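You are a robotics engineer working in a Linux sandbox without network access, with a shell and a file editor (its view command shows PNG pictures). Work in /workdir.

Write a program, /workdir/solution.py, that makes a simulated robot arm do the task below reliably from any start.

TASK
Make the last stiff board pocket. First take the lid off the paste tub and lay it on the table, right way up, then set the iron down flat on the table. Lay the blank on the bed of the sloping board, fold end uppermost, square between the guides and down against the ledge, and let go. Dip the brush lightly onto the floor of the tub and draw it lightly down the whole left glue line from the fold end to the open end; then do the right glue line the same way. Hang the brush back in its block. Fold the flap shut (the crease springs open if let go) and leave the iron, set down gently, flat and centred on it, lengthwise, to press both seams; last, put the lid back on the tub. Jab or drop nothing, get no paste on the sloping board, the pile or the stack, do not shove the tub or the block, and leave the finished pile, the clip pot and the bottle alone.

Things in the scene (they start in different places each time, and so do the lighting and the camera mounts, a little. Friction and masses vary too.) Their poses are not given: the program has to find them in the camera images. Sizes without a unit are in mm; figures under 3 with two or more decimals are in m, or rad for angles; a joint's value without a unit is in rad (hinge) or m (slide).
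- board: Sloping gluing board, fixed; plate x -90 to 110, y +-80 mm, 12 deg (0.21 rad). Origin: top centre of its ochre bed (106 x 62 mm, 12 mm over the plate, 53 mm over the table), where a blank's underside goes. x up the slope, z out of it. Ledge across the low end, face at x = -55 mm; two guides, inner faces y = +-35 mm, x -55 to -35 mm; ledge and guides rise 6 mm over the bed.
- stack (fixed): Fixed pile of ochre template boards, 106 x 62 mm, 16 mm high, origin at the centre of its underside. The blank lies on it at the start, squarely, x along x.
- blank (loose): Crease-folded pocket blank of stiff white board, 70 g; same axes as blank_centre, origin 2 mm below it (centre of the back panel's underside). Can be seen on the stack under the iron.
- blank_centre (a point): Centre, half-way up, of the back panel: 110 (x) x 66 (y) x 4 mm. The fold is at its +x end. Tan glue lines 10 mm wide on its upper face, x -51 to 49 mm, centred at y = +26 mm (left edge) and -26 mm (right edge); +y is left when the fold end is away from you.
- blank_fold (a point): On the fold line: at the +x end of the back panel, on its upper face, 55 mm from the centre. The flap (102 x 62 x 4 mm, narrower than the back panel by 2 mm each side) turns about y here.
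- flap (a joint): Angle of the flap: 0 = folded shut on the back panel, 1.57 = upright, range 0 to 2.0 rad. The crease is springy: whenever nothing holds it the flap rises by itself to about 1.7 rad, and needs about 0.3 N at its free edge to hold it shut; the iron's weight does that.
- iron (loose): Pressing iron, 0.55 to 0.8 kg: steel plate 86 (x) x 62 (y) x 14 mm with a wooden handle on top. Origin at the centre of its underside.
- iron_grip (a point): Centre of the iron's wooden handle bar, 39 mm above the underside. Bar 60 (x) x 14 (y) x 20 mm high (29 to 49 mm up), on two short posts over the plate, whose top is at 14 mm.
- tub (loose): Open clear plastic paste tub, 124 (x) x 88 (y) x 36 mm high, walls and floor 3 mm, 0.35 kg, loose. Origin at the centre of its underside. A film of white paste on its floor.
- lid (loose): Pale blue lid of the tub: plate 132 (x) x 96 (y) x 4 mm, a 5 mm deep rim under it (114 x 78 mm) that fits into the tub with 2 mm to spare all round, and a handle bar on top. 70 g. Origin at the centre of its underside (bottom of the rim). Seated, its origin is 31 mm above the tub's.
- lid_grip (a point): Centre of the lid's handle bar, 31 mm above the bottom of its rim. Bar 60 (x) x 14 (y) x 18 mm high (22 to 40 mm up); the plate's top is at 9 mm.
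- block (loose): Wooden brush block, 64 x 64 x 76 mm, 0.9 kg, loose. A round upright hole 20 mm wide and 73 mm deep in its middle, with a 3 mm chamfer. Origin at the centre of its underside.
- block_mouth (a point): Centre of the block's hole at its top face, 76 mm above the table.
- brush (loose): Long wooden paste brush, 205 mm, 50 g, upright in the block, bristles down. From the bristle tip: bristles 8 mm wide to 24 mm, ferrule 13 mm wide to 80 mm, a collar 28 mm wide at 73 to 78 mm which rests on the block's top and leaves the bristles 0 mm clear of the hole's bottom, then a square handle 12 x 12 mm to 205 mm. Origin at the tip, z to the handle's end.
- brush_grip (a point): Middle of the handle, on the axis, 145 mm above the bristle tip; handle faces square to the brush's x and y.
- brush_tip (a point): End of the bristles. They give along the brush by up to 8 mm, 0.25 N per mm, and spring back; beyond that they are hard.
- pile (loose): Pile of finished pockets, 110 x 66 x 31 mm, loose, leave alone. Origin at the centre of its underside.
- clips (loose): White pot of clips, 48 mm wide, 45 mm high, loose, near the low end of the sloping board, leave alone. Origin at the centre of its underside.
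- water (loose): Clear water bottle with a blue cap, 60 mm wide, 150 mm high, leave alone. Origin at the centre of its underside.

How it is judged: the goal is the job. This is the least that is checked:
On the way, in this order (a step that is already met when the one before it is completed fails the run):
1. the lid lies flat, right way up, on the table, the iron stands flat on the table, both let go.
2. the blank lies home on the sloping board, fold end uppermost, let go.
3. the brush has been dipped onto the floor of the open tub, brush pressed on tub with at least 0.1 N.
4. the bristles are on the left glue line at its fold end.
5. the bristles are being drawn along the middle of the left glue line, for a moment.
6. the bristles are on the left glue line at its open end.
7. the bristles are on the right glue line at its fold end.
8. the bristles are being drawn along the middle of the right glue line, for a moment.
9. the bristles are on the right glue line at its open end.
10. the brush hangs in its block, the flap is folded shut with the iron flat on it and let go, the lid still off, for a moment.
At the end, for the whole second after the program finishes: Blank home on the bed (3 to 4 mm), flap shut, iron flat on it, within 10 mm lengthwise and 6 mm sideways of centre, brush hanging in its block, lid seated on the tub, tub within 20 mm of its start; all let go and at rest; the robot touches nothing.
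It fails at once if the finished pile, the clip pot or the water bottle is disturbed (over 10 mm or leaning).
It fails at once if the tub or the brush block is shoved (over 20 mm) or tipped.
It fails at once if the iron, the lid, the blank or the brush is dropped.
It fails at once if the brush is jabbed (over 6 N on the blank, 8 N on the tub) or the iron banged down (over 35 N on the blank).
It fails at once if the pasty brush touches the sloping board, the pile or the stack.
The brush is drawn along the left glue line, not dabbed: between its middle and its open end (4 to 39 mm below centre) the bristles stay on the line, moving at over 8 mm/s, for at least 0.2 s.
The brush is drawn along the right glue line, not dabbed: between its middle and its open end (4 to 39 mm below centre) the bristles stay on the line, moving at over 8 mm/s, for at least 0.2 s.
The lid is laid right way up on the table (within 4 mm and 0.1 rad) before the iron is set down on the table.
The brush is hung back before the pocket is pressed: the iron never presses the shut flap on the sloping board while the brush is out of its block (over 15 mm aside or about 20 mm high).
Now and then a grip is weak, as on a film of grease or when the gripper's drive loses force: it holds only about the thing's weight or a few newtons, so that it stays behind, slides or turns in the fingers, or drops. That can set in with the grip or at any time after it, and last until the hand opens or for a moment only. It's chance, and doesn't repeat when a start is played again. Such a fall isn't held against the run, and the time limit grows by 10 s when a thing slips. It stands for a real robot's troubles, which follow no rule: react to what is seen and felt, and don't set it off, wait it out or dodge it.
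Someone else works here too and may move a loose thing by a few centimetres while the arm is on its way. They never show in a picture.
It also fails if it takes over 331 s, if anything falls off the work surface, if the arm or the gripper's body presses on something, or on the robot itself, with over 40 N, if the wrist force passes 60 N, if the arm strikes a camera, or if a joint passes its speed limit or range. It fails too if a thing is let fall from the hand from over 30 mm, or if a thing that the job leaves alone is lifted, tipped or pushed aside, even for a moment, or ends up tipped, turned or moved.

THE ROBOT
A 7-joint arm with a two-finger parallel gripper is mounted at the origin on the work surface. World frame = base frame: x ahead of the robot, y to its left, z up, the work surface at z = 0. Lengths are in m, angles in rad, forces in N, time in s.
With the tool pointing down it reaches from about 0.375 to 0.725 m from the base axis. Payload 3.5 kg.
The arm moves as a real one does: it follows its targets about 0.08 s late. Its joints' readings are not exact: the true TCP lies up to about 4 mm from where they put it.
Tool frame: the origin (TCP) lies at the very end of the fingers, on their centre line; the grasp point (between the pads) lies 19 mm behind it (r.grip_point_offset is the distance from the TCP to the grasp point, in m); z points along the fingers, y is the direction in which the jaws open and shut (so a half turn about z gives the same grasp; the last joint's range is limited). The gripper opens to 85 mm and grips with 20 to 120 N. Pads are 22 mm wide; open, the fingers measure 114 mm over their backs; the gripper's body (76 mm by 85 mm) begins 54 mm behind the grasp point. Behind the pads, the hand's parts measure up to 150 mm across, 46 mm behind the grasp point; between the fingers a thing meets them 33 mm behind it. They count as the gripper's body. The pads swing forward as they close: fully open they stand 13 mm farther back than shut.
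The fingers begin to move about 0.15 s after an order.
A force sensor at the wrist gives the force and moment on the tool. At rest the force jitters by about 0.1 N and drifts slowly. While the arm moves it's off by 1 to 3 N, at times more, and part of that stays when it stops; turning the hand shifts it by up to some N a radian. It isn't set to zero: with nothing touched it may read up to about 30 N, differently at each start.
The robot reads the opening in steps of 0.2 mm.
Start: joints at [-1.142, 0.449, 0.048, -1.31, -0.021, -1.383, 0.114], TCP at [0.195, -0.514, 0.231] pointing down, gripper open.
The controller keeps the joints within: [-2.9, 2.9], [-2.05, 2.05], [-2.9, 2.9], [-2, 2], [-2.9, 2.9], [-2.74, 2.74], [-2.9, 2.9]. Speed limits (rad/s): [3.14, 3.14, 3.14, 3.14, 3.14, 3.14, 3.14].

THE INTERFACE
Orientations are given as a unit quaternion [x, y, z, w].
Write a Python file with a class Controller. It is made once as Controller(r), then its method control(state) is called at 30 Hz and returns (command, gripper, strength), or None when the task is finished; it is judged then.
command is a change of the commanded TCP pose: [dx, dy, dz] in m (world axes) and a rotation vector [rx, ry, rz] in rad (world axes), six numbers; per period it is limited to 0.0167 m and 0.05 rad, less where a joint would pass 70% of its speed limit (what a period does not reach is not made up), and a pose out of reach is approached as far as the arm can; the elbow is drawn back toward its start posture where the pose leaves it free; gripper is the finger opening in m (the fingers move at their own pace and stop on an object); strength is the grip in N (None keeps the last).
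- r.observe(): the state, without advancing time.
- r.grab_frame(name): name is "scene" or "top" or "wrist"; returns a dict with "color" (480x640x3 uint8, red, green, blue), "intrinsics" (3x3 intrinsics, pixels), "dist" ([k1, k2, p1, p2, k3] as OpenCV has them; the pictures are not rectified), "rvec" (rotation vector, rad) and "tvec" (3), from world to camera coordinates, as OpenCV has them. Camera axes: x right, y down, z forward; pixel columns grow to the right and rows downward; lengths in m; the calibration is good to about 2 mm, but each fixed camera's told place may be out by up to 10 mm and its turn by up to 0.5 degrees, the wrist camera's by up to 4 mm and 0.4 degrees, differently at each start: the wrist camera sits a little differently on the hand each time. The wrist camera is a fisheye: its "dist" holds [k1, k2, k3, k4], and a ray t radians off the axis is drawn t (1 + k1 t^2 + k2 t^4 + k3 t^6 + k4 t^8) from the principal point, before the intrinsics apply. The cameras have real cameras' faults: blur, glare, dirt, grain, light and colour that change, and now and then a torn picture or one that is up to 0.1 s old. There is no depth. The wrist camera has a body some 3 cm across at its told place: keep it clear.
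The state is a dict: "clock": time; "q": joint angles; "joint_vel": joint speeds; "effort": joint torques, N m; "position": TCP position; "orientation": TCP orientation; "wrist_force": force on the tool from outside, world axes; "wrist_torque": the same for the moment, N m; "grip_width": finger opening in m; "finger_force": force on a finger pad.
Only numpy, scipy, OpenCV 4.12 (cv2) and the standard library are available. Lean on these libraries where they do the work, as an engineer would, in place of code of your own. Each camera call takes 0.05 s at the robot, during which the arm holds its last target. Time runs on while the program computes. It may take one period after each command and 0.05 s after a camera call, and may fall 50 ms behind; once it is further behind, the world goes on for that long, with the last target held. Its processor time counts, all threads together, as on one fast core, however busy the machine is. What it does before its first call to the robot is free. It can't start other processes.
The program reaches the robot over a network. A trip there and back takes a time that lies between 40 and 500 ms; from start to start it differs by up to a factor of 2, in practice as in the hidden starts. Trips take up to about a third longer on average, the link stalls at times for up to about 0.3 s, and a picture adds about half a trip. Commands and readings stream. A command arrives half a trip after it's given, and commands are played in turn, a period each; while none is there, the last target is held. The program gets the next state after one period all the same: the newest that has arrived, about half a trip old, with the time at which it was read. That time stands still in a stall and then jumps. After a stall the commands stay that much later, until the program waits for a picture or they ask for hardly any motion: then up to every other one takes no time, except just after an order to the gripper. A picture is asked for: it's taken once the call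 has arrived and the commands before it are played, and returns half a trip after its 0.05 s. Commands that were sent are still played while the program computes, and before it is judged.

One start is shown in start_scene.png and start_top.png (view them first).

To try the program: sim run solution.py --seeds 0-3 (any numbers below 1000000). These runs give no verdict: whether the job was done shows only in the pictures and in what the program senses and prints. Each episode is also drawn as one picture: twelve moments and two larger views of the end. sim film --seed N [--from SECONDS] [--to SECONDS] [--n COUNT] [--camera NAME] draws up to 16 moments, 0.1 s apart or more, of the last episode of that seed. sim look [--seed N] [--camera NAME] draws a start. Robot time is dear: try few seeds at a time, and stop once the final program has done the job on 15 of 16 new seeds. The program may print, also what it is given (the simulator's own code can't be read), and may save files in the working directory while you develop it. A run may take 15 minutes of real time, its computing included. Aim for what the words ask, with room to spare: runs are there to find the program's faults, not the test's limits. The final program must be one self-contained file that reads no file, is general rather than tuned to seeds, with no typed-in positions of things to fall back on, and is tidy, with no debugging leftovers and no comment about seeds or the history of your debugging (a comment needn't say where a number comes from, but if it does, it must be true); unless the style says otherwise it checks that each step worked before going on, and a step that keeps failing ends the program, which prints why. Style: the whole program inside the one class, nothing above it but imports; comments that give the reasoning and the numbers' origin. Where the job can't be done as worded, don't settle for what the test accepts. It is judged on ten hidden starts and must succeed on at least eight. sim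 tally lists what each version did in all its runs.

View /workdir/start_scene.png

View /workdir/start_top.png

```bash
cd /workdir; ls -la; sim --help; sim run --help; sim look --help; sim film --help; nproc; python3 -c "import cv2,scipy,numpy,sys;print(cv2.__version__,scipy.__version__,numpy.__version__,sys.version)"; pip list 2>/dev/null
```

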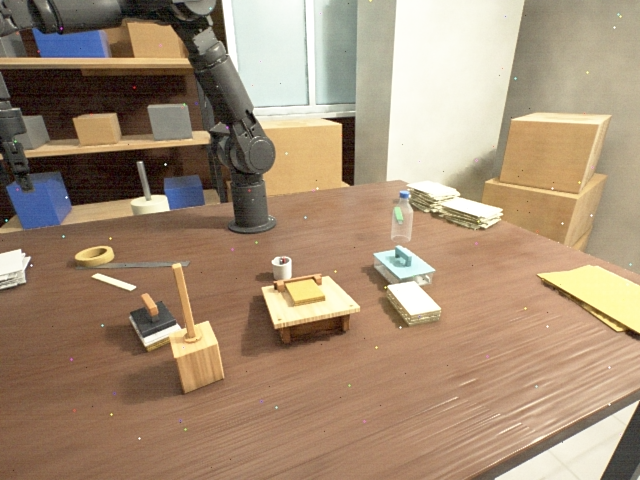

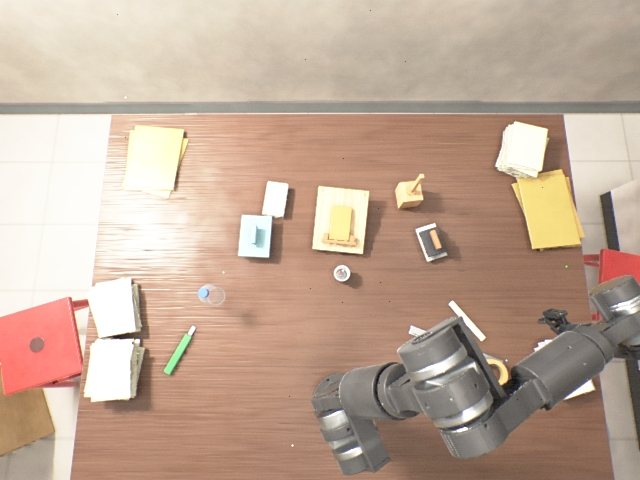

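```text
total 840
drwxr-xr-x  3 agent agent   4096 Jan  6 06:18 .
drwxr-xr-x 23 root  root    4096 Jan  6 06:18 ..
drwxr-xr-x  2 agent agent   4096 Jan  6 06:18 pics
-rw-r--r--  1 agent agent 467633 Jan  1  1970 start_scene.png
-rw-r--r--  1 agent agent 374191 Jan  1  1970 start_top.png
usage: sim [-h] {run,look,film,tally} ...

positional arguments:
  {run,look,film,tally}

options:
  -h, --help            show this help message and exit
usage: sim run [-h] [--seeds SEEDS] [--film] program

positional arguments:
  program

options:
  -h, --help     show this help message and exit
  --seeds SEEDS
  --film
usage: sim look [-h] [--seed SEED] [--camera CAMERA]

options:
  -h, --help       show this help message and exit
  --seed SEED
  --camera CAMERA
usage: sim film [-h] [--seed SEED] [--from START] [--to STOP] [--n N]
                [--camera CAMERA]

options:
  -h, --help       show this help message and exit
  --seed SEED
  --from START
  --to STOP
  --n N
  --camera CAMERA
4
4.12.0 1.16.1 2.3.5 3.13.15 (main, Aug  5 2026, 12:25:43) [GCC 15.3.0]
```

```bash
cd /workdir; for s in 0 1 2 3 4 5; do sim look --seed $s --camera top; done; sim look --seed 0 --camera wrist; sim look --seed 1;  ls -la pics; sim tally
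```

```text
picture: /workdir/pics/look_1.png
picture: /workdir/pics/look_2.png
picture: /workdir/pics/look_3.png
picture: /workdir/pics/look_4.png
picture: /workdir/pics/look_5.png
picture: /workdir/pics/look_6.png
picture: /workdir/pics/look_7.png
picture: /workdir/pics/look_8.png
total 3080
drwxr-xr-x 2 agent agent   4096 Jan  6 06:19 .
drwxr-xr-x 3 agent agent   4096 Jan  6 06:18 ..
-rw-r--r-- 1 agent agent 344096 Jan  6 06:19 look_1.png
-rw-r--r-- 1 agent agent 352399 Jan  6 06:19 look_2.png
-rw-r--r-- 1 agent agent 524200 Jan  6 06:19 look_3.png
-rw-r--r-- 1 agent agent 385063 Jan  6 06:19 look_4.png
-rw-r--r-- 1 agent agent 356975 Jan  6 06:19 look_5.png
-rw-r--r-- 1 agent agent 338862 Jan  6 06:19 look_6.png
-rw-r--r-- 1 agent agent 507292 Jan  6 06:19 look_7.png
-rw-r--r-- 1 agent agent 318252 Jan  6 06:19 look_8.png
no runs yet
```

```bash
cd /workdir; python3 -c "
import cv2,numpy as np
ims=[cv2.imread(f'pics/look_{i}.png') for i in range(1,9)]
print([i.shape for i in ims])
cv2.imwrite('m.png',np.vstack([np.hstack(ims[0:3]),np.hstack(ims[3:6])]))
cv2.imwrite('m2.png',np.hstack(ims[6:8]))
"
```

View /workdir/m.png

View /workdir/m2.png

```text
[(480, 640, 3), (480, 640, 3), (480, 640, 3), (480, 640, 3), (480, 640, 3), (480, 640, 3), (480, 640, 3), (480, 640, 3)]
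```

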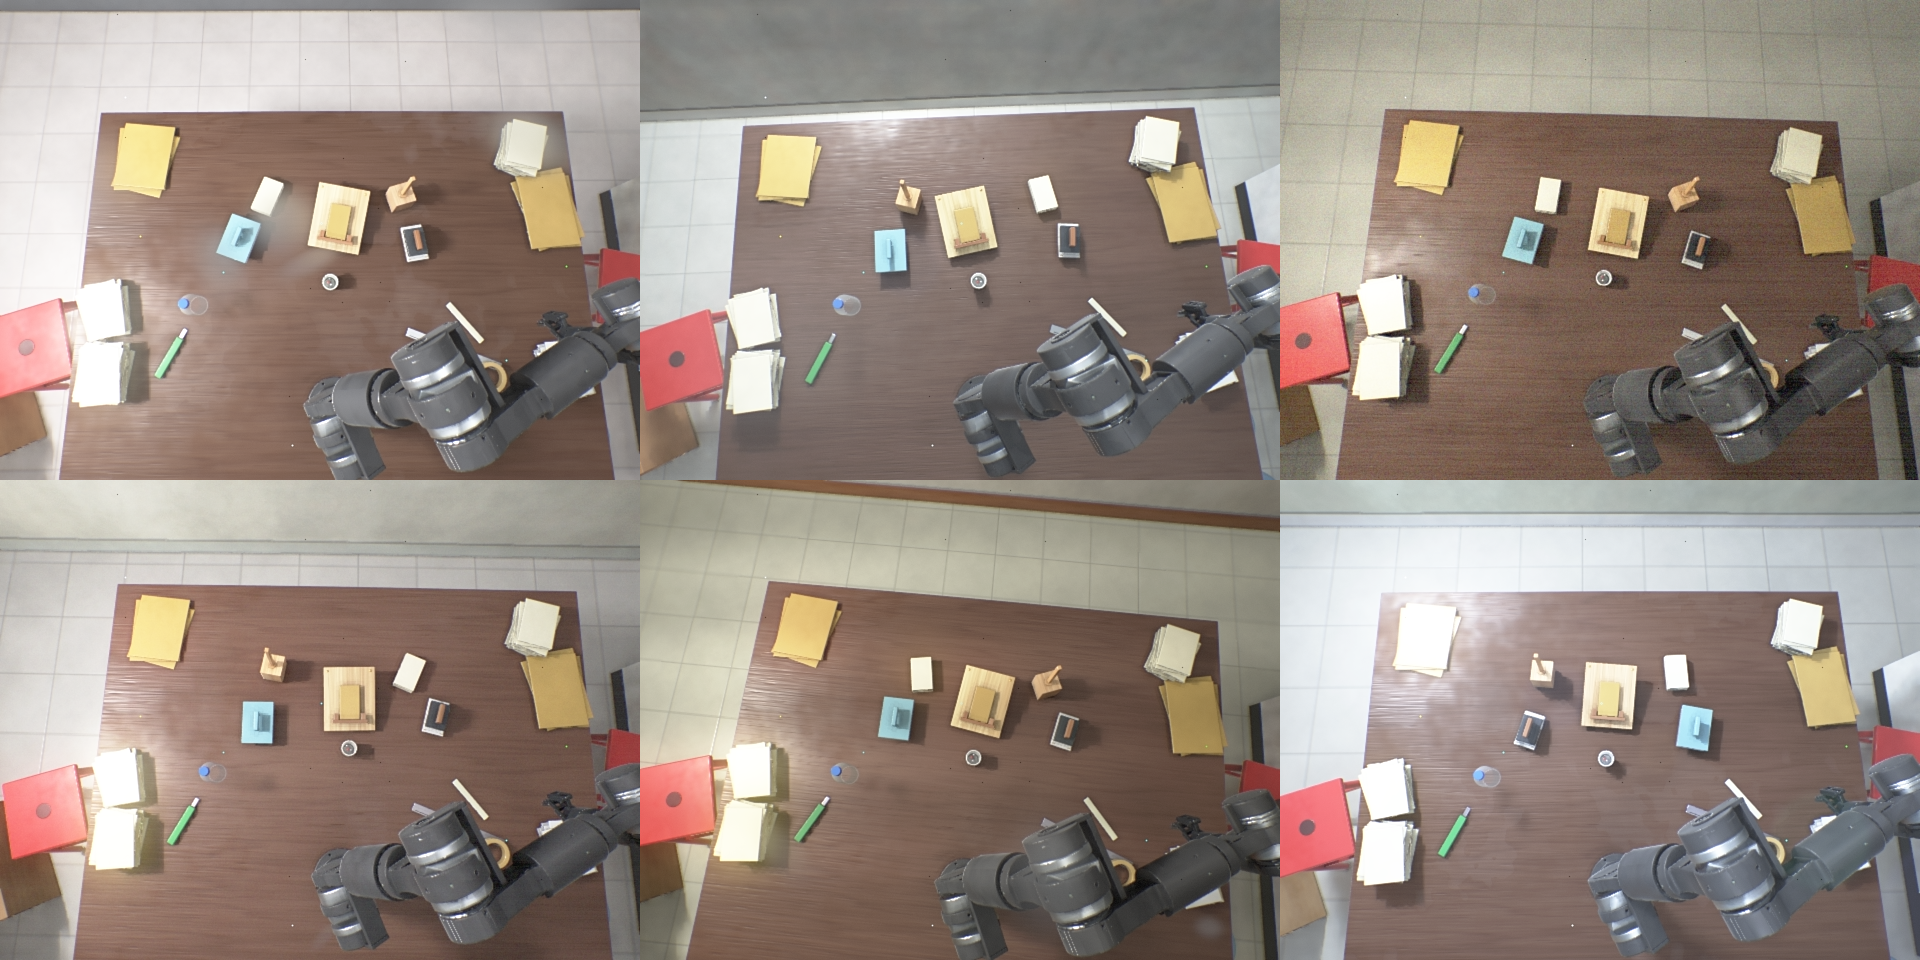

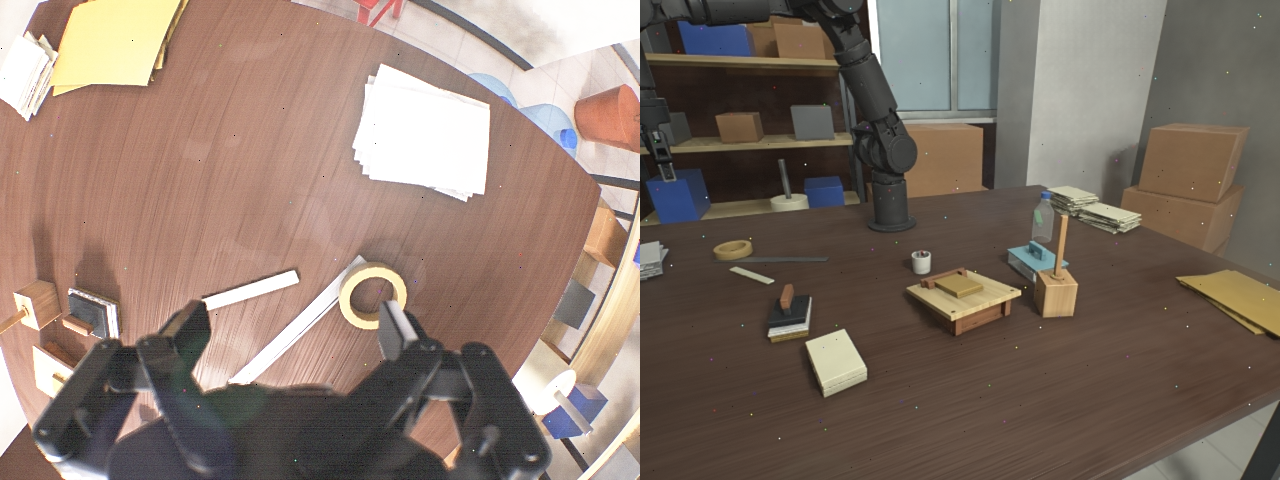

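```bash
mkdir -p /workdir/dev /workdir/data; cd /workdir; cat > dev/probe0.py <<'E'
import numpy as np, pickle, time, os
class Controller:
    def __init__(s,r):
        s.r=r; s.n=0
        np.set_printoptions(precision=4,suppress=True,linewidth=160)
        print([a for a in dir(r) if not a.startswith('_')], r.grip_point_offset, os.getcwd())
    def control(s,st):
        s.n+=1
        if s.n==1:
            print(st)
            out={}
            for c in ('scene','top','wrist'):
                f=s.r.grab_frame(c); out[c]=f
                print(c,{k:v for k,v in f.items() if k!='color'}, s.r.observe()['clock'])
            pickle.dump((st,out),open('data/p0.pkl','wb'))
        print(s.n, round(st['clock'],3), st['position'], st['wrist_force'], st['grip_width'], st['finger_force'])
        if s.n>50: return None
        return ([0,0,0.003 if 5<s.n<16 else 0,0,0,0], 0.085 if s.n<16 else 0.0, 40)
E
time sim run dev/probe0.py --seeds 0
```

```text
seed 0: ran (4.38 s)
  peaks (forces smoothed over 0.04 s; joint_speed as a share of its limit): {'wrist_N': 0.95, 'joint_speed': 0.07}
  printed:
    ['Unreachable', 'grab_frame', 'grip_point_offset', 'observe'] 0.0187 /workdir
    {'clock': 0.0, 'q': array([-1.1431,  0.4513,  0.0505, -1.3124, -0.0211, -1.3833,  0.1144]), 'joint_vel': array([-0.0022, -0.0009, -0.0019, -0.    ,  0.0009,  0.0035,  0.0001]), 'effort': array([ -0.0265, -32.5283,  -2.2378,  14.0141,  -1.5621,   0.0027,   0.0291]), 'position': array([ 0.1953, -0.5133,  0.229 ]), 'orientation': array([ 0.8231, -0.5679, -0.0018, -0.0017]), 'wrist_force': array([  9.3231,  18.2551, -30.5988]), 'wrist_torque': array([ 0.5943, -0.0269,  0.1629]), 'finger_force': 0.0, 'grip_width': 0.085434}
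    scene {'intrinsics': array([[348.24,   0.  , 324.18],
           [  0.  , 348.24, 243.7 ],
           [  0.  ,   0.  ,   1.  ]]), 'dist': array([0., 0., 0., 0., 0.]), 'rvec': array([ 1.7313,  1.2049, -0.7445]), 'tvec': array([-0.2267, -0.0863,  1.2179])} 0.2667
    top {'intrinsics': array([[393.61,   0.  , 317.26],
           [  0.  , 393.09, 241.02],
           [  0.  ,   0.  ,   1.  ]]), 'dist': array([-0.0497,  0.0598, -0.0006,  0.0012, -0.021 ]), 'rvec': array([ 2.1086, -2.1298,  0.2113]), 'tvec': array([0.0568, 0.4935, 1.1572])} 0.7
    wrist {'intrinsics': array([[299.944,   0.   , 315.836],
           [  0.   , 299.948, 250.448],
           [  0.   ,   0.   ,   1.   ]]), 'dist': array([-0.0233, -0.0003, -0.0001, -0.0005]), 'rvec': array([-0.5514,  3.014 ,  0.4225]), 'tvec': array([-0.0123,  0.4926,  0.5261])} 1.15
    1 0.0 [ 0.1953 -0.5133  0.229 ] [  9.3231  18.2551 -30.5988] 0.085434 0.0
    2 1.175 [ 0.1952 -0.5133  0.229 ] [  9.3615  18.0639 -30.6976] 0.085434 0.0
    3 1.208 [ 0.1952 -0.5133  0.229 ] [  9.2877  18.2015 -30.6168] 0.085434 0.0
    4 1.242 [ 0.1952 -0.5133  0.229 ] [  9.2836  18.2877 -30.6006] 0.085434 0.0
    5 1.275 [ 0.1952 -0.5133  0.229 ] [  9.3826  18.1675 -30.5592] 0.085434 0.0
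    6 1.308 [ 0.1952 -0.5133  0.229 ] [  9.3398  18.2967 -30.4584] 0.085434 0.0
    7 1.333 [ 0.1952 -0.5133  0.229 ] [  9.2937  18.2974 -30.5863] 0.085434 0.0
    8 1.358 [ 0.1952 -0.5133  0.229 ] [  9.2883  18.173  -30.6431] 0.085434 0.0
    9 1.392 [ 0.1952 -0.5133  0.229 ] [  9.1382  18.1742 -30.5883] 0.085434 0.0
    10 1.417 [ 0.1952 -0.5133  0.229 ] [  9.342   18.3037 -30.5426] 0.085434 0.0
    11 1.442 [ 0.1952 -0.5133  0.229 ] [  9.2261  18.2263 -30.7391] 0.085434 0.0
    12 1.475 [ 0.1952 -0.5133  0.229 ] [  9.2696  18.1914 -30.6957] 0.085434 0.0
    13 1.533 [ 0.1952 -0.5133  0.229 ] [  9.3236  18.2677 -30.5505] 0.085434 0.0
    14 1.567 [ 0.1952 -0.5133  0.229 ] [  9.3518  18.1996 -30.6208] 0.085086 0.0
    15 1.583 [ 0.1952 -0.5133  0.229 ] [  9.4742  18.3368 -30.5559] 0.085086 0.0
    16 1.608 [ 0.1952 -0.5132  0.2291] [  9.5092  18.4069 -31.4804] 0.085086 0.0
    17 1.642 [ 0.195  -0.5129  0.2303] [  9.7021  18.4156 -31.334 ] 0.085086 0.0
    18 1.717 [ 0.1947 -0.5133  0.2369] [  9.5046  18.8885 -30.9487] 0.085086 0.0
    19 1.75 [ 0.1947 -0.5136  0.2404] [  9.385   18.6612 -31.0257] 0.085086 0.0
    20 1.75 [ 0.1947 -0.5136  0.2404] [  9.385   18.6612 -31.0257] 0.085086 0.0
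    21 1.775 [ 0.1947 -0.5137  0.2431] [  9.0847  18.8039 -30.7864] 0.085086 0.0
    22 1.808 [ 0.1947 -0.5139  0.2465] [  9.1371  18.5064 -30.952 ] 0.085086 0.0
    23 1.842 [ 0.1948 -0.514   0.2499] [  9.2278  18.3309 -30.7688] 0.085086 0.0
    24 1.875 [ 0.1949 -0.514   0.2532] [  9.327   18.3631 -30.6947] 0.085086 0.0
    25 1.908 [ 0.195  -0.514   0.2564] [  9.5059  18.22   -30.4355] 0.085086 0.0
    26 1.967 [ 0.1951 -0.5144  0.2603] [  9.5683  18.1099 -29.6952] 0.085086 0.0
    27 2.017 [ 0.1952 -0.5143  0.261 ] [  9.2434  18.4623 -30.4538] 0.085086 0.0
    28 2.05 [ 0.1951 -0.5142  0.261 ] [  9.4119  18.3679 -30.9841] 0.08352 0.0
    29 2.083 [ 0.1951 -0.5141  0.261 ] [  9.2341  18.2877 -30.7565] 0.079518 0.0
    30 2.117 [ 0.1951 -0.5141  0.261 ] [  9.2031  18.4669 -30.8663] 0.074994 0.0
    31 2.15 [ 0.1951 -0.5141  0.261 ] [  9.2521  18.4895 -31.0445] 0.07047 0.0
    32 2.167 [ 0.1951 -0.5141  0.261 ] [  9.1796  18.4327 -30.9031] 0.068208 0.0
    33 2.175 [ 0.1951 -0.5141  0.261 ] [  9.1841  18.4075 -30.9092] 0.06699 0.0
    34 2.208 [ 0.1951 -0.5141  0.261 ] [  9.0548  18.5001 -30.9067] 0.062292 0.0
    35 2.242 [ 0.1951 -0.5141  0.261 ] [  9.1998  18.3938 -30.7901] 0.05742 0.0
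    36 2.3 [ 0.1951 -0.5141  0.261 ] [  9.1682  18.4898 -30.9467] 0.048546 0.0
    37 2.333 [ 0.1951 -0.5141  0.261 ] [  9.3505  18.6438 -30.9557] 0.0435 0.0
    38 2.375 [ 0.1951 -0.5141  0.261 ] [  9.2108  18.3636 -30.9258] 0.036888 0.0
    39 2.408 [ 0.1951 -0.5141  0.261 ] [  9.3166  18.4339 -31.0294] 0.031668 0.0
    40 2.425 [ 0.1951 -0.5141  0.261 ] [  9.1759  18.4938 -30.9479] 0.029058 0.0
    41 2.458 [ 0.1952 -0.5141  0.261 ] [  9.4061  18.4182 -30.9933] 0.023664 0.0
    42 2.492 [ 0.1952 -0.5141  0.2611] [  9.2204  18.3001 -31.0965] 0.018444 0.0
    43 2.542 [ 0.1952 -0.5142  0.2612] [  9.1206  18.3415 -30.984 ] 0.010614 0.0
    44 2.575 [ 0.1952 -0.5142  0.2612] [  9.3328  18.336  -30.903 ] 0.005568 0.0
    45 2.583 [ 0.1952 -0.5142  0.2612] [  9.4153  18.445  -30.9343] 0.004176 0.0
    46 2.608 [ 0.1952 -0.5142  0.2613] [  9.4219  18.3821 -30.9659] 0.00087 0.0
    47 2.642 [ 0.1952 -0.5142  0.2613] [  9.2985  18.4685 -31.0318] 0.000174 0.0
    48 2.708 [ 0.1952 -0.5142  0.2613] [  9.2818  18.3617 -30.8268] 0.0 0.0
    49 2.742 [ 0.1952 -0.5142  0.2613] [  9.3074  18.3333 -30.9829] 0.0 0.0
    50 2.75 [ 0.1952 -0.5142  0.2613] [  9.1507  18.4029 -30.8934] 0.0 0.0
    51 2.775 [ 0.1952 -0.5142  0.2613] [  9.4297  18.3027 -31.0715] 0.0 0.0
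seed 0 drawn, picture: /workdir/pics/film_1_0.png
1 run

real	0m14.025s
user	0m0.050s
sys	0m0.017s
```

```bash
cd /workdir; cat > dev/a0.py <<'E'
import pickle,numpy as np,cv2
from scipy.spatial.transform import Rotation as R
np.set_printoptions(precision=4,suppress=True)
st,o=pickle.load(open('data/p0.pkl','rb'))
for c in o:
    Rc=R.from_rotvec(o[c]['rvec']).as_matrix(); C=-Rc.T@o[c]['tvec']; print(c,C,Rc[2])
Rt=R.from_quat(st['orientation']).as_matrix()
print(Rt.T@(C-st['position'])); print(Rt.T@Rc.T)
E
python3 dev/a0.py; for s in 6 7 8 9 10 11 12 13 14 15 16 17; do sim look --seed $s --camera top >/dev/null; done
python3 -c "
import cv2,numpy as np
ims=[cv2.resize(cv2.imread(f'pics/look_{i}.png')[140:380,160:500],None,fx=1.4,fy=1.4,interpolation=cv2.INTER_CUBIC) for i in range(9,21)]
cv2.imwrite('m.png',np.vstack([np.hstack(ims[i:i+4]) for i in (0,4,8)]))
"
```

View /workdir/m.png

```text
scene [ 1.1387 -0.1885  0.4582] [-0.8403  0.3185 -0.4387]
top [0.2587 0.0558 1.2312] [ 0.1951 -0.0033 -0.9808]
wrist [ 0.2068 -0.5827  0.3705] [-0.096   0.2574 -0.9615]
[ 0.0683  0.0138 -0.1419]
[[-0.0011 -0.9629 -0.27  ]
 [ 1.     -0.0009 -0.0009]
 [ 0.0006 -0.27    0.9629]]
```

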